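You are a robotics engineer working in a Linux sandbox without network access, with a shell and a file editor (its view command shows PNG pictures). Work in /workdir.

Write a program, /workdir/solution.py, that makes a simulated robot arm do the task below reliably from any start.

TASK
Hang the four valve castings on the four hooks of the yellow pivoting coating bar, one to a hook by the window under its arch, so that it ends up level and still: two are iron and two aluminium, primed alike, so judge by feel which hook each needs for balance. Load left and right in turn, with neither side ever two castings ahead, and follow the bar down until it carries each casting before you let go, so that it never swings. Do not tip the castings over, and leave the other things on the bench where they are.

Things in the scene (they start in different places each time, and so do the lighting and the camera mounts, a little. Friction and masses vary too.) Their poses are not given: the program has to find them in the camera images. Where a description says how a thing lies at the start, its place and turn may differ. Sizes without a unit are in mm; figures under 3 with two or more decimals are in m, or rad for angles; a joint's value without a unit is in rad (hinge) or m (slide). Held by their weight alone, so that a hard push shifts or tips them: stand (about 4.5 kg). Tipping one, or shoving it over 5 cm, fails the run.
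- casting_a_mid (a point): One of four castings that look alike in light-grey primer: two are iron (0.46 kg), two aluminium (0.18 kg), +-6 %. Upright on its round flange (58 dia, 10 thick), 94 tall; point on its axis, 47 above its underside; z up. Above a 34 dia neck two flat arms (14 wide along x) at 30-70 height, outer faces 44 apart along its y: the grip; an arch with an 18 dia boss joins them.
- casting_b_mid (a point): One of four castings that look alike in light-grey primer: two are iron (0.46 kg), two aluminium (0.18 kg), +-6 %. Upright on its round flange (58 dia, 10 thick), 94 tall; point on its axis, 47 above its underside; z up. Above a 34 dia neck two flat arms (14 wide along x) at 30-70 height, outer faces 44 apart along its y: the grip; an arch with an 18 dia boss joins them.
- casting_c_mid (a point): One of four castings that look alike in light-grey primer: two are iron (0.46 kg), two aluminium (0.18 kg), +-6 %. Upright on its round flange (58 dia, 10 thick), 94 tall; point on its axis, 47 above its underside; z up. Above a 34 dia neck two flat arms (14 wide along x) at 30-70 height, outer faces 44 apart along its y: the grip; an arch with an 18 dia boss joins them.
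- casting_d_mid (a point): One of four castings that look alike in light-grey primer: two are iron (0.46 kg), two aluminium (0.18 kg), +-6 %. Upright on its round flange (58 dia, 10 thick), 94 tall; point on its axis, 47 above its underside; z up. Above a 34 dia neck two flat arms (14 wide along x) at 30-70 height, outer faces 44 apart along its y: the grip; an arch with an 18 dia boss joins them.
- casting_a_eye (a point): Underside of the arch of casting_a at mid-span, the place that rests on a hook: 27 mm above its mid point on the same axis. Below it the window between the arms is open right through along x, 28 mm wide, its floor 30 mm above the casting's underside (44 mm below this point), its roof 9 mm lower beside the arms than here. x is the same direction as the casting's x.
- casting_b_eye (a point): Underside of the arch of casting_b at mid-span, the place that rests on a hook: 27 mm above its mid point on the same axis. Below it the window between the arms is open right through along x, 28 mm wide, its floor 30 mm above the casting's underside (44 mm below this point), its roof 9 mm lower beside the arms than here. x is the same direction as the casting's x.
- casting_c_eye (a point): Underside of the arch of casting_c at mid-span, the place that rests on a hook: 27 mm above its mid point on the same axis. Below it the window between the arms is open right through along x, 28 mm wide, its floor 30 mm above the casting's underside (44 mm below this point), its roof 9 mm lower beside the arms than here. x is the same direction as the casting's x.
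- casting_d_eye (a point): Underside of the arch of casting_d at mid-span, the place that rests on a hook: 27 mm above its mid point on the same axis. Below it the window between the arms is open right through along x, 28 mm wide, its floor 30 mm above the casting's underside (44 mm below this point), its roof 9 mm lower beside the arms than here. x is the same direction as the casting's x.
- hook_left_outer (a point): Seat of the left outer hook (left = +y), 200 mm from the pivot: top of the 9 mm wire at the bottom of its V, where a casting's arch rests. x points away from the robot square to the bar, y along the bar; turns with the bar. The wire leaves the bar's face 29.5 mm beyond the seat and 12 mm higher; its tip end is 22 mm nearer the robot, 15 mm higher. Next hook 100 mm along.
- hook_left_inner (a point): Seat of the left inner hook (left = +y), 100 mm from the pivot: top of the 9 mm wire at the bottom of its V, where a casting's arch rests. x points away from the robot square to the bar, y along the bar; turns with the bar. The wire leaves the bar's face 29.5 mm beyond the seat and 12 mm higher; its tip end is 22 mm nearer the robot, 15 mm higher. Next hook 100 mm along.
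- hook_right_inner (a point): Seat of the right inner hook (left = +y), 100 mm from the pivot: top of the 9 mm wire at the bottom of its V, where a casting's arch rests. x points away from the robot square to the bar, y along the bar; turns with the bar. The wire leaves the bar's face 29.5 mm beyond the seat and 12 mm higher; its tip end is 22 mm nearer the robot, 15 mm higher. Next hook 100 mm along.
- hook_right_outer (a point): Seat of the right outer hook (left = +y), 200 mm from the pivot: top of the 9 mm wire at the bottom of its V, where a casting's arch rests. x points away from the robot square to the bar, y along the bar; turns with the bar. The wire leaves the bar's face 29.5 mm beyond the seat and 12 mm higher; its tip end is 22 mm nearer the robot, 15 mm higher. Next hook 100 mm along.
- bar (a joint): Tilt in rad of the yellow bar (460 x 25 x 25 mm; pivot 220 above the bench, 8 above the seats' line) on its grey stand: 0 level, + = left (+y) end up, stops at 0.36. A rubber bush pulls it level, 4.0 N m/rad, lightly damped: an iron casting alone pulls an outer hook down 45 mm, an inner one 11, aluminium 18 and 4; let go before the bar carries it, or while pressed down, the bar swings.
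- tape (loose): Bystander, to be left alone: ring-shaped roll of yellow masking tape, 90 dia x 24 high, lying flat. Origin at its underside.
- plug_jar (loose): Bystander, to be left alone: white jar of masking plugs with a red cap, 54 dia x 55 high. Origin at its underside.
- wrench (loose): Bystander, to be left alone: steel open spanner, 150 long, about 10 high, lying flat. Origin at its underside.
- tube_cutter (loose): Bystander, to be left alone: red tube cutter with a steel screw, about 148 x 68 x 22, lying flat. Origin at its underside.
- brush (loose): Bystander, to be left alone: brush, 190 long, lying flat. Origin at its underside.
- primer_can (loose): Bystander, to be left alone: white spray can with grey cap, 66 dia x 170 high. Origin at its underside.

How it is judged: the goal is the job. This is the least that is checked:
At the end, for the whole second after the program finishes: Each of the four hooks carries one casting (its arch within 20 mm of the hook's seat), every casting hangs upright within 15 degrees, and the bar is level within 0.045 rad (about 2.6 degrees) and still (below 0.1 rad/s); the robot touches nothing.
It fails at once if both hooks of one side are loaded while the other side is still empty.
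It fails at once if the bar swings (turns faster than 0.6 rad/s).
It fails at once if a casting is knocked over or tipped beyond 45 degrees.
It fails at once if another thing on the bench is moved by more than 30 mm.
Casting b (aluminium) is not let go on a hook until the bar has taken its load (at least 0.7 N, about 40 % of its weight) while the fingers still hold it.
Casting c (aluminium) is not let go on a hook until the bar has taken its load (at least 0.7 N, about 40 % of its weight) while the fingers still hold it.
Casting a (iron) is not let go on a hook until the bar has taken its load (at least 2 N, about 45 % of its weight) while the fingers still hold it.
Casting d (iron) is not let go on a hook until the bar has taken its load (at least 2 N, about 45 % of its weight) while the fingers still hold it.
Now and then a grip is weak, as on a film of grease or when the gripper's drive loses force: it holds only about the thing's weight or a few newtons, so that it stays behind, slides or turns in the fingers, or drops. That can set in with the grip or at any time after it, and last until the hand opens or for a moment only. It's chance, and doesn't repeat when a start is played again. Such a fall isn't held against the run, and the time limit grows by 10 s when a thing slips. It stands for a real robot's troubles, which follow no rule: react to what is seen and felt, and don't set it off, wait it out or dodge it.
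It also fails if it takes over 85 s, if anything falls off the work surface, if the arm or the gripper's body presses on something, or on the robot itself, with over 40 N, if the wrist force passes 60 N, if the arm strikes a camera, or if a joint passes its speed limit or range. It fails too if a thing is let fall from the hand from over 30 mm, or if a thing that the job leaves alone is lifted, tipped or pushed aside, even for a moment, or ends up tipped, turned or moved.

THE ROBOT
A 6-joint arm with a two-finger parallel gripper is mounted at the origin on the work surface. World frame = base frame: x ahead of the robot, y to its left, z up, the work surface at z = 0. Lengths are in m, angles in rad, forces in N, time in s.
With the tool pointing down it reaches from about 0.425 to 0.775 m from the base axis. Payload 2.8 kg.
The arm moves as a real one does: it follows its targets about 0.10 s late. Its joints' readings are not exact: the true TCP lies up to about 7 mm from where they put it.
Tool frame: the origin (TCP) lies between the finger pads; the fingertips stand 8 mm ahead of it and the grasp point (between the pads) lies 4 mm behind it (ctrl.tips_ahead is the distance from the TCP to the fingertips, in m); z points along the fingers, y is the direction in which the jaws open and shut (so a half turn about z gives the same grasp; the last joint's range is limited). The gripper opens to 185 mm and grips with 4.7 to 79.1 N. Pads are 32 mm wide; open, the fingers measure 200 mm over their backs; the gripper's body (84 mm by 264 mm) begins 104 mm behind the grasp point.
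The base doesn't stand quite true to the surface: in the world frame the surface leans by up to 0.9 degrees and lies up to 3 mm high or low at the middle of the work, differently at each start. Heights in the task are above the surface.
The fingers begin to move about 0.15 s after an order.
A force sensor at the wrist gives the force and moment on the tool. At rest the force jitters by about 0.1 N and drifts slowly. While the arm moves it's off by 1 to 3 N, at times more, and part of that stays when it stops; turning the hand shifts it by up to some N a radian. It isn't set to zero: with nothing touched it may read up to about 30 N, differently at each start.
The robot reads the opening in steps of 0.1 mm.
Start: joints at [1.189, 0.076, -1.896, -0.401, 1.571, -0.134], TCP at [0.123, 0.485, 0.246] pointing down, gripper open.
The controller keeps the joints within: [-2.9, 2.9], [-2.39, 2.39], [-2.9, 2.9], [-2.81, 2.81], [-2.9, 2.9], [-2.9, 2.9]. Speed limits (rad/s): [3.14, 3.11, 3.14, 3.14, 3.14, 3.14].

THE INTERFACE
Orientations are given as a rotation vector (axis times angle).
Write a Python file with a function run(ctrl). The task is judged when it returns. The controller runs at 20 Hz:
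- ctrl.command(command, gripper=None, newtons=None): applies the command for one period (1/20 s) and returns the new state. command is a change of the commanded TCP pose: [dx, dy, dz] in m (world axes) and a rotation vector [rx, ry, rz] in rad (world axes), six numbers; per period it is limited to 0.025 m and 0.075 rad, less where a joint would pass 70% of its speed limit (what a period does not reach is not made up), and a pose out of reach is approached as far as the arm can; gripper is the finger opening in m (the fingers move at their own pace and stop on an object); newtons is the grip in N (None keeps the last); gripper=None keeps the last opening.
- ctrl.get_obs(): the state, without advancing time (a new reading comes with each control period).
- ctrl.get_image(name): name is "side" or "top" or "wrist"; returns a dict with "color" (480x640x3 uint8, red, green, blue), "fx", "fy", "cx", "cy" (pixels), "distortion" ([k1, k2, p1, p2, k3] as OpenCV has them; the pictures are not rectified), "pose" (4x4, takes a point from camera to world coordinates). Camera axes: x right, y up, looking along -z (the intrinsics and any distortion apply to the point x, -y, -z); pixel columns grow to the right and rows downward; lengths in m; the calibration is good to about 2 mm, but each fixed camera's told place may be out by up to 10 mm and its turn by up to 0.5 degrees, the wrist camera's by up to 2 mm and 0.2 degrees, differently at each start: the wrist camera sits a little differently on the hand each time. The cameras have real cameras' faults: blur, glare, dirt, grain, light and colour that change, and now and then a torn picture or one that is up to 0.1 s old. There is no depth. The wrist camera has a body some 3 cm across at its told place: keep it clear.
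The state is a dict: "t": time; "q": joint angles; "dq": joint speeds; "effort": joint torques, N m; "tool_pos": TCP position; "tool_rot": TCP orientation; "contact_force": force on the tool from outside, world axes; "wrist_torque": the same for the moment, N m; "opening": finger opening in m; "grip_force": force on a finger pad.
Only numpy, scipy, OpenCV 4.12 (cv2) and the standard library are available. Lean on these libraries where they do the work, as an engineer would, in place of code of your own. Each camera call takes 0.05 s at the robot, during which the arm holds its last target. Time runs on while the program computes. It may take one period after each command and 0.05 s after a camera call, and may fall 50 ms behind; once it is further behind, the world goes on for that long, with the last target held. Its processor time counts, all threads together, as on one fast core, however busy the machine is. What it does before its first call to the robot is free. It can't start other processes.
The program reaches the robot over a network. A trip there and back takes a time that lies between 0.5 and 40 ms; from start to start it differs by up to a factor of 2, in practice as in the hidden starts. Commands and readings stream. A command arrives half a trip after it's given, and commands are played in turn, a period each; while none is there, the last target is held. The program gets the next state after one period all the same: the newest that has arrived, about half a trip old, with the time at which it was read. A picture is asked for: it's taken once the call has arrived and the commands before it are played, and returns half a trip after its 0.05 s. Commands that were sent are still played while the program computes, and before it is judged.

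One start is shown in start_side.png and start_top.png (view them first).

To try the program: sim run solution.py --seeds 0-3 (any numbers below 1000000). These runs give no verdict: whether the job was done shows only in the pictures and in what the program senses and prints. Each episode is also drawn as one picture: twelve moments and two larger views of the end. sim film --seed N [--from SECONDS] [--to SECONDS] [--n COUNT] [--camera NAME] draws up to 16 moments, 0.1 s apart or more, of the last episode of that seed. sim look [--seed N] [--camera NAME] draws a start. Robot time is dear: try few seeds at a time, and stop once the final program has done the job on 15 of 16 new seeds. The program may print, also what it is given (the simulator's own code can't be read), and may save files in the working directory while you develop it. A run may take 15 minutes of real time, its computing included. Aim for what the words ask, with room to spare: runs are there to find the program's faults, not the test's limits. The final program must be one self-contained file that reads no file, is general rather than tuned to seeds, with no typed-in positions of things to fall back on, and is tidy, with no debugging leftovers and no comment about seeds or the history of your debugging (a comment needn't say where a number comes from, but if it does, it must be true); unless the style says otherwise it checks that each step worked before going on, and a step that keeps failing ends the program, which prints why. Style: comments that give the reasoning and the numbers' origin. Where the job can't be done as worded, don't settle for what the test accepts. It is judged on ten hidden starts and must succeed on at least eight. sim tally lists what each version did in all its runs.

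View /workdir/start_side.png

View /workdir/start_top.png

```bash
cd /workdir; ls -la; sim --help; sim run --help; sim look --help; sim film --help; nproc; python3 -V
```

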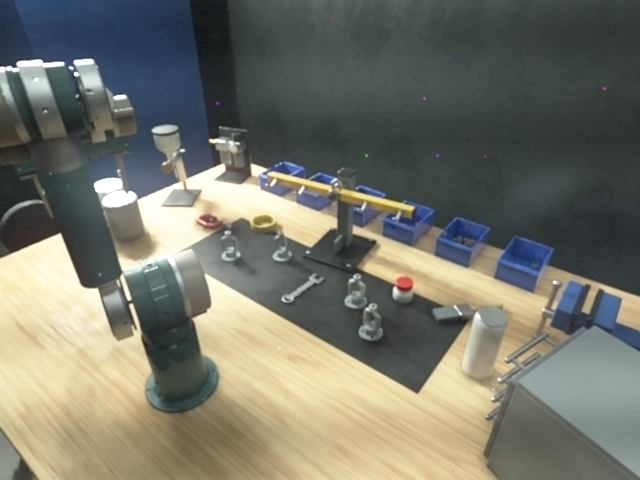

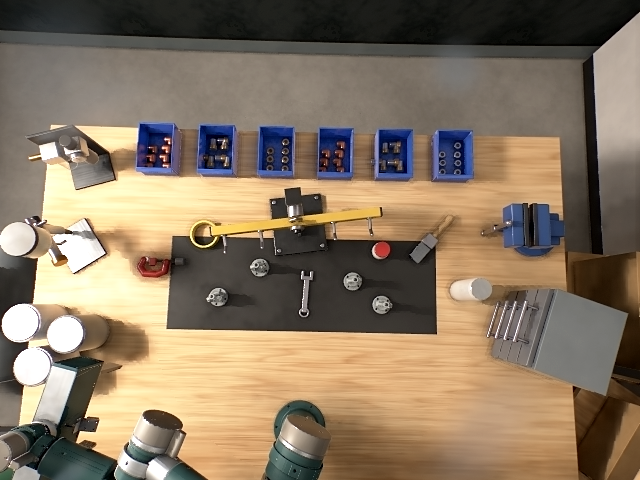

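```text
total 732
drwxr-xr-x  3 agent agent   4096 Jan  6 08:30 .
drwxr-xr-x 23 root  root    4096 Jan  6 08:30 ..
drwxr-xr-x  2 agent agent   4096 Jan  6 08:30 pics
-rw-r--r--  1 agent agent 355999 Jan  1  1970 start_side.png
-rw-r--r--  1 agent agent 380310 Jan  1  1970 start_top.png
usage: sim [-h] {run,look,film,tally} ...

positional arguments:
  {run,look,film,tally}

options:
  -h, --help            show this help message and exit
usage: sim run [-h] [--seeds SEEDS] [--film] program

positional arguments:
  program

options:
  -h, --help     show this help message and exit
  --seeds SEEDS
  --film
usage: sim look [-h] [--seed SEED] [--camera CAMERA]

options:
  -h, --help       show this help message and exit
  --seed SEED
  --camera CAMERA
usage: sim film [-h] [--seed SEED] [--from START] [--to STOP] [--n N]
                [--camera CAMERA]

options:
  -h, --help       show this help message and exit
  --seed SEED
  --from START
  --to STOP
  --n N
  --camera CAMERA
4
Python 3.13.15
```

```bash
cd /workdir; for s in 0 1 2 3 4 5; do sim look --seed $s --camera top; done; sim look --seed 0 --camera wrist; sim look --seed 0; ls pics; sim tally; python3 -c "import cv2,scipy,numpy;print(cv2.__version__,scipy.__version__,numpy.__version__)"; pip list 2>/dev/null
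```

```text
picture: /workdir/pics/look_1.png
picture: /workdir/pics/look_2.png
picture: /workdir/pics/look_3.png
picture: /workdir/pics/look_4.png
picture: /workdir/pics/look_5.png
picture: /workdir/pics/look_6.png
picture: /workdir/pics/look_7.png
picture: /workdir/pics/look_8.png
look_1.png
look_2.png
look_3.png
look_4.png
look_5.png
look_6.png
look_7.png
look_8.png
no runs yet
4.12.0 1.16.1 2.3.5
```

```bash
cd /workdir; python3 -c "
import cv2,numpy as np
im=[cv2.imread(f'pics/look_{i}.png') for i in range(1,9)]
print([i.shape for i in im])
cv2.imwrite('m.png',np.vstack([np.hstack(im[0:3]),np.hstack(im[3:6])]))"
```

View /workdir/m.png

View /workdir/pics/look_7.png

```text
[(480, 640, 3), (480, 640, 3), (480, 640, 3), (480, 640, 3), (480, 640, 3), (480, 640, 3), (480, 640, 3), (480, 640, 3)]
```

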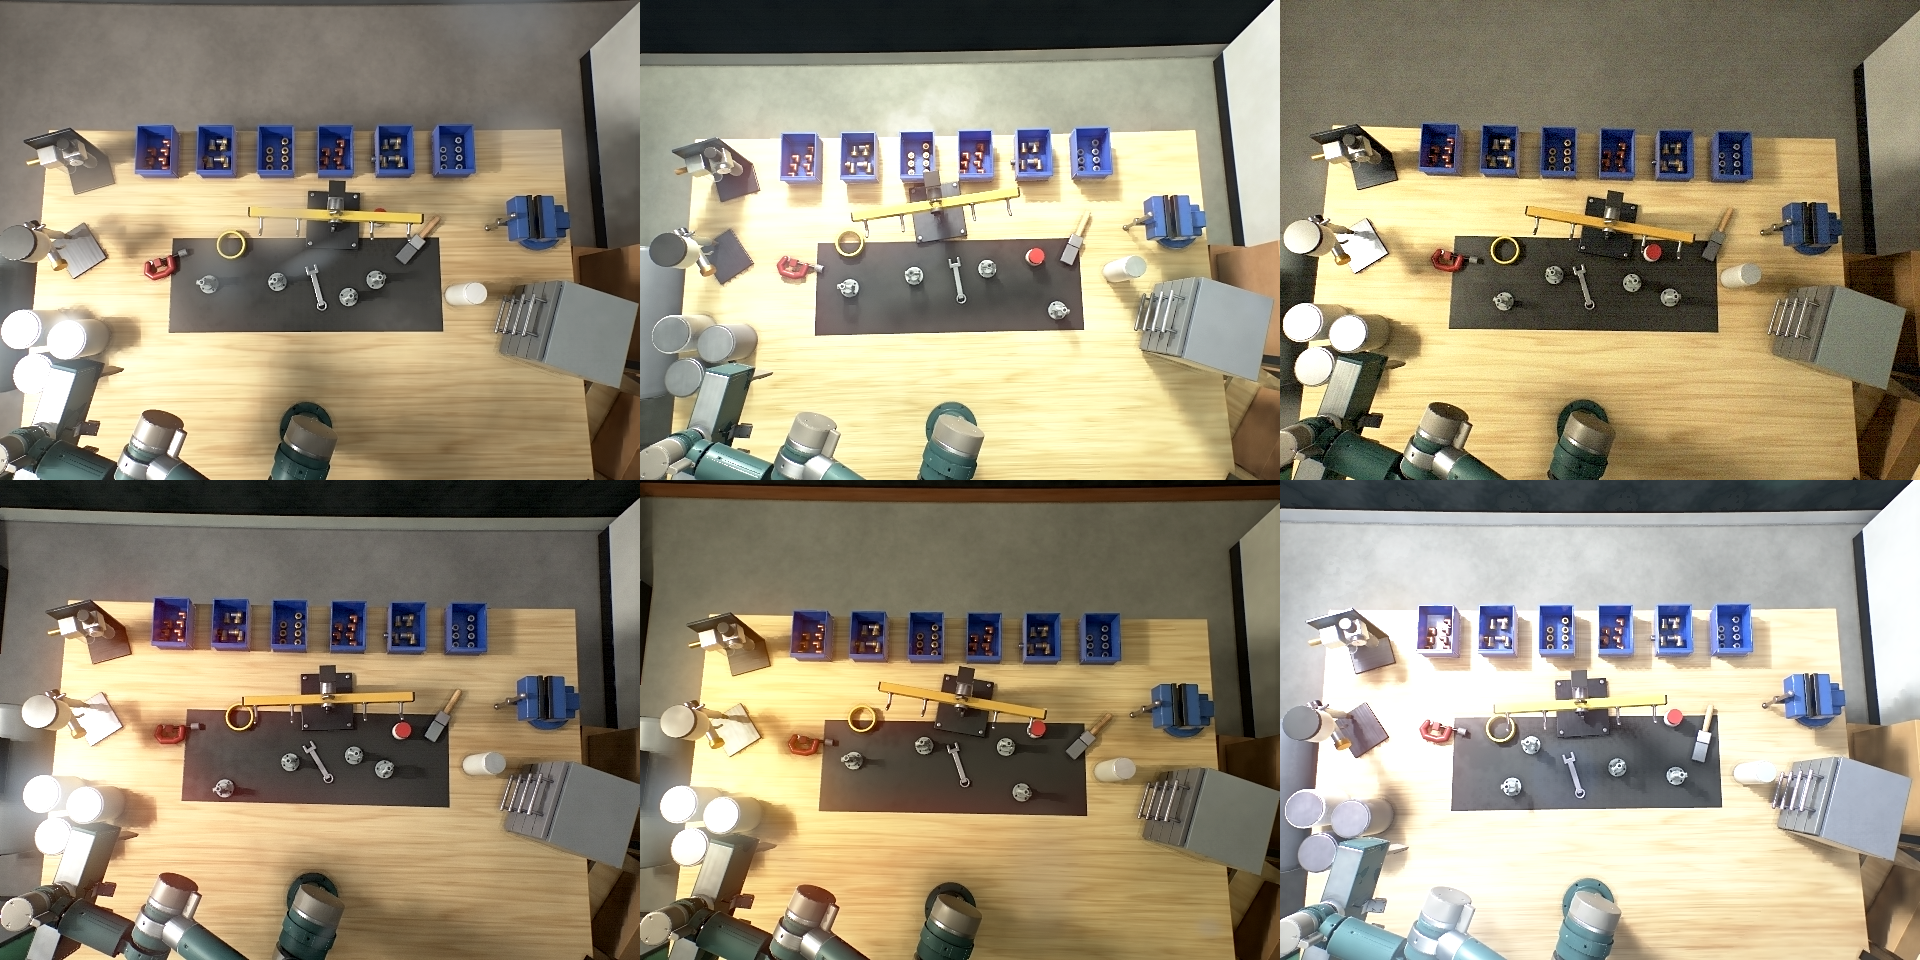

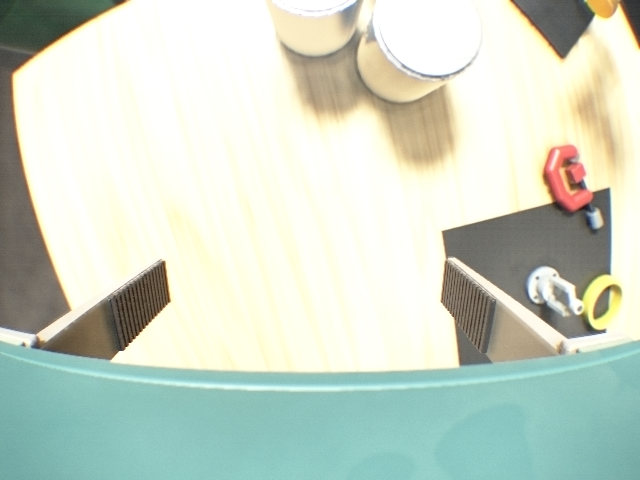

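```bash
cd /workdir; mkdir -p d; cat > p0.py <<'E'
import numpy as np, pickle
from scipy.spatial.transform import Rotation as R
def run(ctrl):
    np.set_printoptions(precision=4,suppress=True)
    o=ctrl.get_obs(); print(o, ctrl.tips_ahead, [a for a in dir(ctrl) if not a.startswith('_')])
    D={}
    for n in ('top','side','wrist'):
        im=ctrl.get_image(n); D[n]=im
        print(n,{k:v for k,v in im.items() if k!='color'})
    T=np.eye(4);T[:3,:3]=R.from_rotvec(o['tool_rot']).as_matrix();T[:3,3]=o['tool_pos']
    print(T); print(np.linalg.inv(T)@im['pose'])
    pickle.dump(D,open('d/p0.pkl','wb'))
E
sim run p0.py --seeds 0
```

```text
seed 0: ran (1.56 s)
  peaks (forces smoothed over 0.04 s; joint_speed as a share of its limit): {'wrist_N': 0.14, 'joint_speed': 0.0}
  printed:
    {'t': 0.0, 'q': array([ 1.189 ,  0.0767, -1.8964, -0.4005,  1.5708, -0.134 ]), 'dq': array([ 0.0004, -0.0002, -0.001 , -0.0006, -0.0007, -0.0001]), 'effort': array([ -0.011 , -27.7848,  23.7543,  -5.4352,  -0.0136,   0.01  ]), 'tool_pos': array([0.1224, 0.4843, 0.2457]), 'tool_rot': array([ 2.4782,  1.9293, -0.0026]), 'contact_force': array([  6.9237,  13.2956, -22.2693]), 'wrist_torque': array([ 0.3401, -0.4208, -0.1442]), 'grip_force': 0.0, 'opening': 0.184576} 0.008 ['MotionError', 'command', 'get_image', 'get_obs', 'tips_ahead']
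    top {'fx': 399.5, 'fy': 399.5, 'cx': 318.1, 'cy': 258.2, 'distortion': array([0.0319, 0.    , 0.    , 0.    , 0.    ]), 'pose': array([[-0.0102,  0.9913, -0.1309,  0.3597],
           [-0.9999, -0.011 , -0.0053, -0.0454],
           [-0.0067,  0.1309,  0.9914,  1.2812],
           [ 0.    ,  0.    ,  0.    ,  1.    ]])}
    side {'fx': 436.02666666666664, 'fy': 436.02666666666664, 'cx': 319.5, 'cy': 239.5, 'distortion': array([-0.05,  0.06,  0.  ,  0.  ,  0.  ]), 'pose': array([[ 0.579 ,  0.4199, -0.6989, -0.3234],
           [-0.8153,  0.2964, -0.4974, -0.6298],
           [-0.0017,  0.8578,  0.514 ,  0.7524],
           [ 0.    ,  0.    ,  0.    ,  1.    ]])}
    wrist {'fx': 340.36, 'fy': 339.95, 'cx': 319.5, 'cy': 239.5, 'distortion': array([-0.1838,  0.02  ,  0.    ,  0.    ,  0.    ]), 'pose': array([[ 0.9694,  0.2381,  0.0596,  0.1511],
           [-0.2454,  0.9408,  0.2337,  0.5578],
           [-0.0004, -0.2412,  0.9705,  0.4472],
           [ 0.    ,  0.    ,  0.    ,  1.    ]])}
    [[ 0.2453  0.9695 -0.0007  0.1224]
     [ 0.9695 -0.2453 -0.0018  0.4843]
     [-0.0019 -0.0003 -1.      0.2457]
     [ 0.      0.      0.      1.    ]]
    [[-0.0002  0.9709  0.2393  0.0779]
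     [ 1.      0.0001  0.0002  0.0097]
     [ 0.0001  0.2393 -0.9709 -0.2016]
     [ 0.      0.      0.      1.    ]]
1 run
```

```bash
cd /workdir; cat > lib.py <<'E'
import numpy as np, pickle, cv2
from scipy.spatial.transform import Rotation as R
def rays(im,px):
    K=np.array([[im['fx'],0,im['cx']],[0,im['fy'],im['cy']],[0,0,1]])
    n=cv2.undistortPointsIter(np.array(px,float).reshape(-1,1,2),K,np.array(im['distortion']),None,None,(3,30,1e-6)).reshape(-1,2)
    return np.c_[n[:,0],-n[:,1],-np.ones(len(n))]@im['pose'][:3,:3].T
def onz(im,px,z):
    d=rays(im,px);c=im['pose'][:3,3]
    return c+d*((z-c[2])/d[:,2])[:,None]
def down(yaw): return R.from_euler('z',yaw)*R.from_rotvec([np.pi,0,0])
class Arm:
    def __init__(s,c):
        s.c=c;s.o=c.get_obs();s.p=s.o['tool_pos'].copy();s.r=R.from_rotvec(s.o['tool_rot']);s.log=[];s.ims=[];s.tag=''
    def step(s,p=None,r=None,g=None,n=None):
        p=s.p if p is None else np.array(p,float); r=s.r if r is None else r
        s.o=s.c.command(np.r_[p-s.p,(r*s.r.inv()).as_rotvec()],g,n);s.p=p;s.r=r
        s.log.append(dict(s.o,cmd=p.copy(),tag=s.tag))
    def wait(s,t,g=None,n=None):
        for i in range(round(t*20)): s.step(g=g,n=n)
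    def go(s,p,yaw=None,v=.3,g=None,tmin=.4):
        p0,r0=s.p,s.r;p=np.array(p,float);rv=np.zeros(3) if yaw is None else (down(yaw)*r0.inv()).as_rotvec()
        n=int(np.ceil(20*max(tmin,1.57*np.linalg.norm(p-p0)/v,1.57*np.linalg.norm(rv)/1.3)))
        for i in range(1,n+1):
            u=.5-.5*np.cos(np.pi*i/n);s.step(p0+u*(p-p0),R.from_rotvec(u*rv)*r0,g)
    def snap(s,name='wrist'):
        im=s.c.get_image(name);im['tag']=s.tag;im['obs']=s.c.get_obs();im['name']=name;s.ims.append(im);return im
E
python3 -c "
from lib import *
D=pickle.load(open('d/p0.pkl','rb'))
print(onz(D['top'],[(207,284),(277,282),(348,296),(376,279)],.03),onz(D['top'],[(248,211),(423,218)],.23))"
cat lib.py > p1.py; cat >> p1.py <<'E'
def run(c):
    a=Arm(c)
    D=pickle.load(open('d/p0.pkl','rb'))
    C=onz(D['top'],[(207,284),(277,282),(348,296),(376,279)],.03);B=onz(D['top'],[(248,211),(423,218)],.23)
    a.go([.35,.35,.3],0.5,v=.4);a.wait(.3)
    for k in range(4):
        a.tag=f'c{k}'
        a.go([C[k,0]-.03,C[k,1],.16],0,g=.1);a.wait(.4);a.snap()
    a.go([.45,-.2,.33]);
    m=B.mean(0)
    for dy,z in((-.15,.33),(0,.33),(.15,.33),(.2,.22),(.1,.22),(-.1,.22)):
        a.tag=f'b{dy}'
        a.go([m[0]-.11,m[1]+dy,z],0);a.wait(.4);a.snap()
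    a.snap('side');a.snap('top')
    a.tag='f'
    for v in (.01,.02,.05,.2):
        for sg in (1,-1):
            a.go(a.p+[0,0,sg*.02],v=v*1.57,tmin=.2);a.wait(.8)
    a.wait(1,g=.06,n=40);a.wait(1,g=.1)
    pickle.dump((a.log,a.ims),open('d/p1.pkl','wb'))
E
sim run p1.py --seeds 0; python3 -c "import matplotlib"
```

```text
[[ 0.44732715  0.30993099  0.03      ]
 [ 0.45110032  0.09097048  0.03      ]
 [ 0.40506276 -0.13063388  0.03      ]
 [ 0.45722084 -0.21931766  0.03      ]] [[ 0.62893228  0.14792046  0.23      ]
 [ 0.60400201 -0.32175348  0.23      ]]
seed 0: ran (32.32 s)
  peaks (forces smoothed over 0.04 s; joint_speed as a share of its limit): {'wrist_N': 2.55, 'joint_speed': 0.34}
seed 0 drawn, picture: /workdir/pics/film_2_0.png
1 run
Traceback (most recent call last):
  File "<string>", line 1, in <module>
    import matplotlib
ModuleNotFoundError: No module named 'matplotlib'
```

```bash
cd /workdir; python3 -c "
from lib import *
np.set_printoptions(precision=3,suppress=True,linewidth=200)
L,I=pickle.load(open('d/p1.pkl','rb'))
im=[i['color'][...,::-1] for i in I]
cv2.imwrite('m.png',np.vstack([np.hstack(im[k:k+3]) for k in (0,3,6,9)]))
for l in L[-330:]: print('%.2f'%l['t'],l['tag'],l['cmd'],(l['tool_pos']-l['cmd'])*1e3,l['contact_force'],l['wrist_torque'],l['effort'][1:4],'%.4f'%l['opening'])
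" | awk 'NR>85 && NR%2==0'
```

View /workdir/m.png

```text
18.78 f [ 0.506 -0.187  0.236] [ 1.36  -0.135  5.607] [ 14.143   5.183 -22.108] [-0.022 -0.409 -0.113] [-13.997  10.517  -8.168] 0.1000
18.88 f [ 0.506 -0.187  0.235] [0.882 0.115 5.231] [ 14.487   5.033 -22.149] [-0.024 -0.415 -0.122] [-12.345  11.449  -8.214] 0.1000
18.98 f [ 0.506 -0.187  0.233] [0.498 0.309 4.184] [ 14.125   4.923 -22.542] [-0.008 -0.401 -0.098] [-14.062  11.607  -8.332] 0.1000
19.08 f [ 0.506 -0.187  0.232] [0.336 0.402 3.44 ] [ 14.136   5.027 -22.418] [-0.019 -0.411 -0.118] [-14.426  11.467  -8.325] 0.1000
19.18 f [ 0.506 -0.187  0.23 ] [0.269 0.432 3.066] [ 13.733   5.241 -22.225] [-0.007 -0.413 -0.098] [-14.313  11.406  -8.24 ] 0.1000
19.28 f [ 0.506 -0.187  0.228] [0.231 0.454 2.862] [ 13.94   5.21 -22.48] [-0.013 -0.407 -0.114] [-14.269  11.356  -8.243] 0.1000
19.38 f [ 0.506 -0.187  0.227] [0.21  0.468 2.718] [ 13.864   5.034 -22.591] [-0.014 -0.414 -0.101] [-14.23   11.364  -8.256] 0.1000
19.48 f [ 0.506 -0.187  0.225] [0.192 0.476 2.566] [ 14.124   5.18  -22.221] [ 0.    -0.438 -0.104] [-14.297  11.346  -8.238] 0.1000
19.58 f [ 0.506 -0.187  0.224] [0.183 0.481 2.408] [ 14.644   5.45  -22.154] [-0.004 -0.431 -0.129] [-14.394  11.388  -8.248] 0.1000
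19.68 f [ 0.506 -0.187  0.223] [0.174 0.483 2.215] [ 14.074   5.351 -22.005] [-0.006 -0.412 -0.107] [-14.415  11.358  -8.237] 0.1000
19.78 f [ 0.506 -0.187  0.222] [0.174 0.482 2.006] [ 14.254   5.139 -22.105] [-0.021 -0.421 -0.115] [-14.502  11.385  -8.283] 0.1000
19.88 f [ 0.506 -0.187  0.221] [0.165 0.485 1.758] [ 13.932   5.135 -22.354] [-0.022 -0.404 -0.1  ] [-14.533  11.385  -8.235] 0.1000
19.98 f [ 0.506 -0.187  0.22 ] [0.169 0.483 1.506] [ 14.111   5.042 -22.027] [-0.006 -0.403 -0.118] [-14.649  11.383  -8.238] 0.1000
20.08 f [ 0.506 -0.187  0.22 ] [0.169 0.484 1.225] [ 14.149   5.502 -22.3  ] [ 0.009 -0.424 -0.12 ] [-14.664  11.407  -8.218] 0.1000
20.18 f [ 0.506 -0.187  0.22 ] [0.17  0.484 0.942] [ 14.223   5.313 -22.153] [-0.017 -0.418 -0.12 ] [-14.743  11.403  -8.191] 0.1000
20.28 f [ 0.506 -0.187  0.22 ] [0.173 0.483 0.777] [ 14.088   5.153 -22.214] [ 0.002 -0.42  -0.108] [-14.709  11.429  -8.199] 0.1000
20.38 f [ 0.506 -0.187  0.22 ] [0.195 0.471 0.784] [ 14.182   5.162 -22.205] [-0.02  -0.421 -0.109] [-14.667  11.357  -8.227] 0.1000
20.48 f [ 0.506 -0.187  0.22 ] [0.2   0.471 0.791] [ 14.192   5.161 -22.225] [-0.028 -0.408 -0.115] [-14.682  11.368  -8.198] 0.1000
20.58 f [ 0.506 -0.187  0.22 ] [0.196 0.475 0.782] [ 14.2     5.203 -22.214] [-0.028 -0.423 -0.115] [-14.686  11.405  -8.216] 0.1000
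20.68 f [ 0.506 -0.187  0.22 ] [0.195 0.473 0.782] [ 14.229   5.111 -22.15 ] [-0.023 -0.427 -0.111] [-14.645  11.392  -8.181] 0.1000
20.78 f [ 0.506 -0.187  0.22 ] [0.194 0.476 0.783] [ 14.183   5.157 -22.26 ] [-0.017 -0.409 -0.115] [-14.705  11.402  -8.203] 0.1000
20.88 f [ 0.506 -0.187  0.22 ] [0.197 0.476 0.786] [ 14.187   5.142 -22.17 ] [-0.018 -0.42  -0.106] [-14.668  11.457  -8.213] 0.1000
20.98 f [ 0.506 -0.187  0.22 ] [0.198 0.472 0.789] [ 14.177   5.137 -22.15 ] [-0.006 -0.413 -0.102] [-14.598  11.433  -8.162] 0.1000
21.08 f [ 0.506 -0.187  0.22 ] [0.193 0.47  0.294] [ 14.194   5.133 -22.265] [-0.011 -0.41  -0.094] [-15.094  11.676  -7.954] 0.1000
21.18 f [ 0.506 -0.187  0.222] [ 0.194  0.467 -1.125] [ 14.182   5.271 -22.226] [-0.027 -0.428 -0.118] [-19.247  15.035  -5.827] 0.1000
21.28 f [ 0.506 -0.187  0.224] [-0.008  0.571 -3.5  ] [ 14.38    5.591 -21.441] [-0.039 -0.437 -0.102] [-28.741  23.204  -2.157] 0.1000
21.38 f [ 0.506 -0.187  0.227] [-1.434  1.318 -7.011] [ 14.008   5.277 -22.975] [-0.011 -0.432 -0.12 ] [-38.529  27.143  -3.056] 0.1000
21.48 f [ 0.506 -0.187  0.23 ] [-0.838  1.006 -6.349] [ 14.007   5.188 -22.626] [-0.016 -0.425 -0.114] [-35.745  25.121  -2.723] 0.1000
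21.58 f [ 0.506 -0.187  0.233] [-0.12   0.643 -4.523] [ 14.039   5.292 -22.342] [-0.023 -0.435 -0.103] [-33.503  24.505  -2.659] 0.1000
21.68 f [ 0.506 -0.187  0.236] [ 0.109  0.52  -3.263] [ 14.229   5.373 -22.376] [-0.031 -0.421 -0.118] [-33.228  24.575  -2.708] 0.1000
21.78 f [ 0.506 -0.187  0.238] [ 0.175  0.476 -2.236] [ 14.442   5.66  -22.245] [-0.009 -0.429 -0.11 ] [-33.193  24.585  -2.741] 0.1000
21.88 f [ 0.506 -0.187  0.24 ] [ 0.228  0.45  -1.13 ] [ 14.161   5.003 -21.914] [-0.023 -0.404 -0.101] [-32.982  24.376  -2.752] 0.1000
21.98 f [ 0.506 -0.187  0.24 ] [0.26  0.441 0.068] [ 13.845   5.212 -22.195] [-0.029 -0.408 -0.112] [-32.804  24.2    -2.793] 0.1000
22.08 f [ 0.506 -0.187  0.24 ] [0.258 0.436 0.775] [ 14.111   5.203 -22.115] [-0.01  -0.413 -0.1  ] [-32.868  24.213  -2.842] 0.1000
22.18 f [ 0.506 -0.187  0.24 ] [0.17  0.483 0.748] [ 14.076   5.206 -22.467] [-0.022 -0.416 -0.113] [-33.073  24.477  -2.86 ] 0.1000
22.28 f [ 0.506 -0.187  0.24 ] [0.163 0.488 0.747] [ 14.142   5.201 -22.461] [-0.02  -0.416 -0.1  ] [-32.975  24.45   -2.847] 0.1000
22.38 f [ 0.506 -0.187  0.24 ] [0.16  0.487 0.74 ] [ 14.087   5.193 -22.409] [-0.014 -0.417 -0.11 ] [-33.033  24.53   -2.846] 0.1000
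22.48 f [ 0.506 -0.187  0.24 ] [0.159 0.487 0.738] [ 14.093   5.177 -22.378] [-0.033 -0.399 -0.097] [-33.007  24.44   -2.879] 0.1000
22.58 f [ 0.506 -0.187  0.24 ] [0.159 0.493 0.74 ] [ 14.12    5.255 -22.432] [-0.025 -0.407 -0.107] [-33.02   24.477  -2.847] 0.1000
22.68 f [ 0.506 -0.187  0.24 ] [0.161 0.493 0.743] [ 14.155   5.246 -22.454] [-0.024 -0.405 -0.115] [-32.96   24.423  -2.869] 0.1000
22.78 f [ 0.506 -0.187  0.24 ] [0.161 0.491 0.743] [ 14.141   5.214 -22.464] [-0.024 -0.404 -0.109] [-33.018  24.456  -2.841] 0.1000
22.88 f [ 0.506 -0.187  0.24 ] [0.214 0.586 1.234] [ 14.161   5.444 -22.412] [-0.014 -0.411 -0.109] [-32.671  24.153  -3.011] 0.1000
22.98 f [ 0.506 -0.187  0.238] [0.213 0.592 2.648] [ 14.15    5.284 -22.388] [-0.015 -0.409 -0.122] [-29.056  20.616  -5.121] 0.1000
23.08 f [ 0.506 -0.187  0.236] [0.403 0.493 5.014] [ 13.853   5.33  -22.995] [ 0.006 -0.386 -0.109] [-20.855  11.913  -8.878] 0.1000
23.18 f [ 0.506 -0.187  0.233] [ 1.631 -0.14   8.325] [ 13.861   5.399 -21.83 ] [-0.031 -0.422 -0.118] [-10.106   9.226  -7.949] 0.1000
23.28 f [ 0.506 -0.187  0.23 ] [1.129 0.124 7.849] [ 13.869   4.959 -22.204] [-0.003 -0.393 -0.119] [-12.086  10.95   -8.27 ] 0.1000
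23.38 f [ 0.506 -0.187  0.227] [0.527 0.431 6.14 ] [ 13.963   5.048 -22.292] [-0.023 -0.397 -0.116] [-14.327  11.531  -8.362] 0.1000
23.48 f [ 0.506 -0.187  0.224] [0.322 0.54  4.86 ] [ 14.245   5.428 -22.182] [-0.006 -0.42  -0.114] [-14.739  11.434  -8.372] 0.1000
23.58 f [ 0.506 -0.187  0.222] [0.251 0.578 3.797] [ 14.597   4.873 -22.373] [-0.037 -0.406 -0.111] [-14.867  11.516  -8.309] 0.1000
23.68 f [ 0.506 -0.187  0.22 ] [0.194 0.602 2.671] [ 13.369   5.148 -22.031] [-0.025 -0.406 -0.099] [-15.139  11.694  -8.27 ] 0.1000
23.78 f [ 0.506 -0.187  0.22 ] [0.165 0.616 1.474] [ 14.373   5.205 -22.29 ] [-0.015 -0.413 -0.126] [-15.413  11.883  -8.212] 0.1000
23.88 f [ 0.506 -0.187  0.22 ] [0.167 0.621 0.757] [ 14.192   5.125 -22.536] [-0.019 -0.415 -0.111] [-15.37   11.839  -8.198] 0.1000
23.98 f [ 0.506 -0.187  0.22 ] [0.258 0.567 0.796] [ 14.119   5.156 -22.449] [-0.02  -0.417 -0.119] [-15.093  11.56   -8.172] 0.1000
24.08 f [ 0.506 -0.187  0.22 ] [0.263 0.564 0.795] [ 14.229   5.097 -22.519] [-0.026 -0.408 -0.105] [-15.213  11.496  -8.185] 0.1000
24.18 f [ 0.506 -0.187  0.22 ] [0.268 0.569 0.796] [ 14.146   5.154 -22.546] [-0.027 -0.424 -0.123] [-15.25   11.508  -8.184] 0.1000
24.28 f [ 0.506 -0.187  0.22 ] [0.268 0.566 0.805] [ 14.213   5.223 -22.533] [-0.023 -0.415 -0.105] [-15.231  11.532  -8.184] 0.1000
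24.38 f [ 0.506 -0.187  0.22 ] [0.269 0.569 0.804] [ 14.173   5.083 -22.603] [-0.025 -0.417 -0.112] [-15.309  11.413  -8.194] 0.1000
24.48 f [ 0.506 -0.187  0.22 ] [0.263 0.562 0.795] [ 14.229   5.18  -22.671] [-0.035 -0.416 -0.107] [-15.293  11.416  -8.179] 0.1000
24.58 f [ 0.506 -0.187  0.22 ] [0.264 0.563 0.796] [ 14.247   5.138 -22.535] [-0.017 -0.423 -0.121] [-15.343  11.326  -8.156] 0.1000
24.68 f [ 0.506 -0.187  0.223] [ 0.268  0.569 -2.135] [ 14.185   5.195 -22.518] [-0.025 -0.423 -0.12 ] [-17.952  13.274  -7.082] 0.1000
24.78 f [ 0.506 -0.187  0.23 ] [-0.42   0.925 -9.686] [ 14.136   5.344 -22.766] [-0.023 -0.444 -0.106] [-38.68   28.308  -1.975] 0.1000
24.88 f [ 0.506 -0.187  0.237] [ -1.888   1.675 -13.583] [ 13.697   5.438 -23.765] [-0.031 -0.406 -0.122] [-40.945  29.248  -2.975] 0.1000
24.98 f [ 0.506 -0.187  0.24 ] [-0.189  0.805 -6.196] [ 14.166   4.653 -21.708] [-0.037 -0.444 -0.119] [-31.191  22.788  -2.52 ] 0.1000
25.08 f [ 0.506 -0.187  0.24 ] [0.919 0.23  0.63 ] [ 14.28    5.489 -21.712] [-0.029 -0.426 -0.113] [-27.504  20.725  -2.559] 0.1000
25.18 f [ 0.506 -0.187  0.24 ] [0.479 0.458 1.038] [ 13.918   5.127 -23.068] [-0.021 -0.384 -0.107] [-30.907  22.844  -2.979] 0.1000
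25.28 f [ 0.506 -0.187  0.24 ] [0.318 0.538 0.907] [ 14.04    5.041 -22.504] [-0.018 -0.403 -0.1  ] [-30.46   22.772  -2.823] 0.1000
25.38 f [ 0.506 -0.187  0.24 ] [0.28  0.559 0.87 ] [ 14.091   5.21  -22.625] [-0.011 -0.406 -0.096] [-30.232  22.815  -2.813] 0.1000
25.48 f [ 0.506 -0.187  0.24 ] [0.255 0.567 0.853] [ 14.091   5.226 -22.475] [-0.021 -0.411 -0.102] [-30.003  22.851  -2.82 ] 0.1000
25.58 f [ 0.506 -0.187  0.24 ] [0.201 0.503 0.832] [ 14.373   5.082 -22.647] [-0.014 -0.41  -0.108] [-29.898  22.825  -2.868] 0.1000
25.68 f [ 0.506 -0.187  0.24 ] [0.173 0.468 0.831] [ 14.226   5.222 -22.544] [-0.016 -0.417 -0.115] [-29.647  22.911  -2.807] 0.1000
25.78 f [ 0.506 -0.187  0.24 ] [0.17  0.468 0.824] [ 14.311   5.245 -22.407] [-0.029 -0.426 -0.118] [-29.449  22.973  -2.857] 0.1000
25.88 f [ 0.506 -0.187  0.237] [0.167 0.471 3.754] [ 14.267   5.187 -22.439] [-0.013 -0.426 -0.117] [-27.03   20.931  -3.838] 0.1000
25.98 f [ 0.506 -0.187  0.23 ] [ 0.741  0.176 11.134] [ 13.792   5.387 -21.087] [-0.002 -0.381 -0.103] [-8.977  6.84  -8.897] 0.1000
26.08 f [ 0.506 -0.187  0.223] [ 1.834 -0.391 14.202] [ 14.003   4.834 -20.568] [-0.021 -0.412 -0.114] [-7.643  7.687 -8.101] 0.1000
26.18 f [ 0.506 -0.187  0.22 ] [0.376 0.365 7.029] [ 13.703   5.002 -23.041] [-0.011 -0.394 -0.114] [-16.641  13.366  -8.519] 0.1000
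26.28 f [ 0.506 -0.187  0.22 ] [-0.587  0.868  0.648] [ 13.9     5.501 -23.62 ] [-0.001 -0.401 -0.121] [-20.715  14.98   -8.481] 0.1000
26.38 f [ 0.506 -0.187  0.22 ] [-0.101  0.617  0.351] [ 14.061   4.704 -22.074] [-0.033 -0.429 -0.113] [-17.442  13.1    -8.002] 0.1000
26.48 f [ 0.506 -0.187  0.22 ] [0.049 0.532 0.478] [ 13.877   4.909 -22.191] [-0.031 -0.41  -0.094] [-18.244  13.25   -8.181] 0.1000
26.58 f [ 0.506 -0.187  0.22 ] [0.095 0.511 0.522] [ 13.79    4.888 -22.26 ] [-0.041 -0.414 -0.125] [-18.815  13.317  -8.186] 0.1000
26.68 f [ 0.506 -0.187  0.22 ] [0.112 0.501 0.531] [ 13.778   4.921 -22.298] [-0.018 -0.4   -0.117] [-19.253  13.337  -8.181] 0.1000
26.78 f [ 0.506 -0.187  0.22 ] [0.129 0.489 0.55 ] [ 13.931   4.739 -22.297] [-0.025 -0.411 -0.113] [-19.723  13.398  -8.177] 0.1000
26.88 f [ 0.506 -0.187  0.22 ] [0.132 0.49  0.549] [ 13.793   4.799 -22.302] [-0.036 -0.396 -0.107] [-20.178  13.357  -8.168] 0.1000
26.98 f [ 0.506 -0.187  0.22 ] [0.139 0.488 0.556] [ 13.777   4.777 -22.332] [-0.016 -0.39  -0.115] [-20.632  13.438  -8.168] 0.1000
27.08 f [ 0.506 -0.187  0.23 ] [ 0.144  0.484 -9.438] [ 13.822   4.773 -22.341] [-0.03  -0.419 -0.116] [-31.126  20.92   -4.187] 0.1000
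27.18 f [ 0.506 -0.187  0.24 ] [ -2.136   1.661 -17.528] [ 13.577   5.245 -24.816] [ 0.004 -0.384 -0.123] [-46.807  34.436  -3.104] 0.1000
27.28 f [ 0.506 -0.187  0.24 ] [-0.334  0.735 -5.042] [ 14.989   5.108 -21.278] [-0.014 -0.456 -0.141] [-25.279  18.247  -2.628] 0.1000
27.38 f [ 0.506 -0.187  0.24 ] [0.62  0.236 0.052] [ 14.347   4.983 -21.446] [-0.018 -0.429 -0.119] [-28.688  21.63   -2.519] 0.1000
27.48 f [ 0.506 -0.187  0.24 ] [-0.146  0.631 -0.557] [ 14.011   5.213 -22.117] [-0.01  -0.408 -0.106] [-31.983  23.781  -2.885] 0.1000
27.58 f [ 0.506 -0.187  0.24 ] [-0.335  0.725 -0.717] [ 14.107   5.272 -22.092] [-0.03  -0.434 -0.12 ] [-33.498  25.259  -2.825] 0.1000
27.68 f [ 0.506 -0.187  0.24 ] [-0.31   0.719 -0.623] [ 13.953   5.232 -22.559] [-0.023 -0.406 -0.125] [-35.161  25.01   -2.895] 0.1000
27.78 f [ 0.506 -0.187  0.24 ] [0.001 0.556 0.031] [ 13.903   5.17  -22.17 ] [-0.029 -0.412 -0.105] [-33.65   24.586  -2.819] 0.1000
27.88 f [ 0.506 -0.187  0.24 ] [0.123 0.497 0.508] [ 13.878   5.276 -22.338] [-0.011 -0.409 -0.115] [-33.32   24.601  -2.769] 0.1000
27.98 f [ 0.506 -0.187  0.24 ] [0.137 0.478 0.655] [ 13.744   5.145 -22.303] [-0.021 -0.403 -0.115] [-33.464  24.726  -2.819] 0.1000
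28.08 f [ 0.506 -0.187  0.23 ] [ 0.145  0.486 10.674] [ 13.927   5.229 -22.355] [-0.003 -0.395 -0.13 ] [-25.015  16.892  -6.826] 0.1000
28.18 f [ 0.506 -0.187  0.22 ] [ 2.765 -0.87  19.862] [ 14.473   4.707 -19.65 ] [-0.047 -0.425 -0.114] [ 0.278  1.76  -7.775] 0.1000
28.28 f [ 0.506 -0.187  0.22 ] [ 1.342 -0.135  8.081] [ 13.863   5.381 -23.742] [ 0.002 -0.388 -0.103] [-21.599  17.265  -8.411] 0.1000
28.38 f [ 0.506 -0.187  0.22 ] [0.174 0.468 2.65 ] [ 14.397   5.172 -23.089] [-0.019 -0.409 -0.114] [-19.236  14.201  -8.511] 0.1000
28.48 f [ 0.506 -0.187  0.22 ] [0.883 0.1   3.003] [ 14.32    5.049 -22.155] [-0.024 -0.415 -0.121] [-14.088  11.288  -8.136] 0.1000
28.58 f [ 0.506 -0.187  0.22 ] [0.976 0.058 2.845] [ 14.595   5.069 -22.431] [-0.017 -0.425 -0.099] [-13.942  10.753  -8.087] 0.1000
28.68 f [ 0.506 -0.187  0.22 ] [0.542 0.282 1.884] [ 14.389   5.506 -22.26 ] [-0.003 -0.398 -0.112] [-14.624  11.595  -8.27 ] 0.1000
28.78 f [ 0.506 -0.187  0.22 ] [0.336 0.387 1.308] [ 14.212   5.451 -22.134] [ 0.    -0.417 -0.112] [-14.779  11.445  -8.211] 0.1000
28.88 f [ 0.506 -0.187  0.22 ] [0.284 0.414 1.073] [ 14.034   5.366 -22.207] [ 0.004 -0.406 -0.106] [-14.636  11.392  -8.212] 0.1000
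28.98 f [ 0.506 -0.187  0.22 ] [0.242 0.437 0.943] [ 14.195   5.331 -22.212] [-0.037 -0.408 -0.092] [-14.557  11.32   -8.225] 0.1000
29.08 f [ 0.506 -0.187  0.22 ] [0.215 0.438 0.877] [ 14.114   5.304 -22.155] [-0.006 -0.415 -0.113] [-14.54   11.373  -8.216] 0.1000
29.18 f [ 0.506 -0.187  0.22 ] [0.204 0.456 0.839] [ 14.013   5.232 -22.205] [-0.015 -0.413 -0.115] [-14.504  11.351  -8.187] 0.0993
29.28 f [ 0.506 -0.187  0.22 ] [0.194 0.459 0.804] [ 14.112   5.154 -22.288] [-0.016 -0.417 -0.113] [-14.515  11.323  -8.213] 0.0855
29.38 f [ 0.506 -0.187  0.22 ] [0.185 0.463 0.788] [ 14.175   5.138 -22.278] [-0.027 -0.407 -0.113] [-14.53   11.346  -8.205] 0.0675
29.48 f [ 0.506 -0.187  0.22 ] [0.184 0.465 0.784] [ 14.178   5.216 -22.177] [-0.023 -0.411 -0.098] [-14.46   11.354  -8.218] 0.0609
29.58 f [ 0.506 -0.187  0.22 ] [0.181 0.463 0.778] [ 14.098   5.263 -22.224] [-0.031 -0.399 -0.114] [-14.493  11.404  -8.161] 0.0602
29.68 f [ 0.506 -0.187  0.22 ] [0.18  0.462 0.775] [ 14.159   5.228 -22.268] [-0.015 -0.415 -0.109] [-14.478  11.326  -8.211] 0.0600
29.78 f [ 0.506 -0.187  0.22 ] [0.183 0.465 0.778] [ 14.111   5.233 -22.249] [-0.016 -0.414 -0.107] [-14.462  11.339  -8.18 ] 0.0600
29.88 f [ 0.506 -0.187  0.22 ] [0.185 0.466 0.782] [ 14.133   5.215 -22.247] [-0.005 -0.416 -0.108] [-14.478  11.349  -8.189] 0.0600
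29.98 f [ 0.506 -0.187  0.22 ] [0.178 0.466 0.775] [ 14.26    5.274 -22.193] [-0.009 -0.422 -0.109] [-14.482  11.317  -8.219] 0.0600
30.08 f [ 0.506 -0.187  0.22 ] [0.182 0.471 0.777] [ 14.178   5.197 -22.28 ] [-0.015 -0.418 -0.114] [-14.494  11.325  -8.214] 0.0600
30.18 f [ 0.506 -0.187  0.22 ] [0.179 0.469 0.771] [ 14.163   5.211 -22.196] [-0.027 -0.408 -0.104] [-14.544  11.333  -8.232] 0.0607
30.28 f [ 0.506 -0.187  0.22 ] [0.178 0.468 0.773] [ 14.129   5.283 -22.194] [-0.016 -0.396 -0.134] [-14.471  11.331  -8.2  ] 0.0745
30.38 f [ 0.506 -0.187  0.22 ] [0.182 0.466 0.777] [ 14.158   5.218 -22.364] [-0.018 -0.427 -0.106] [-14.474  11.322  -8.196] 0.0925
30.48 f [ 0.506 -0.187  0.22 ] [0.18  0.472 0.774] [ 14.188   5.226 -22.213] [-0.025 -0.416 -0.112] [-14.484  11.312  -8.194] 0.0991
30.58 f [ 0.506 -0.187  0.22 ] [0.183 0.468 0.78 ] [ 14.106   5.196 -22.287] [-0.023 -0.433 -0.121] [-14.506  11.33   -8.175] 0.0998
30.68 f [ 0.506 -0.187  0.22 ] [0.182 0.467 0.778] [ 14.145   5.205 -22.175] [-0.017 -0.408 -0.105] [-14.529  11.333  -8.192] 0.1000
30.78 f [ 0.506 -0.187  0.22 ] [0.181 0.467 0.775] [ 14.193   5.313 -22.123] [-0.017 -0.421 -0.12 ] [-14.485  11.306  -8.18 ] 0.1000
30.88 f [ 0.506 -0.187  0.22 ] [0.178 0.461 0.775] [ 14.147   5.235 -22.112] [-0.02  -0.413 -0.111] [-14.476  11.353  -8.217] 0.1000
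30.98 f [ 0.506 -0.187  0.22 ] [0.182 0.468 0.776] [ 14.184   5.178 -22.145] [-0.009 -0.423 -0.119] [-14.51   11.356  -8.203] 0.1000
```

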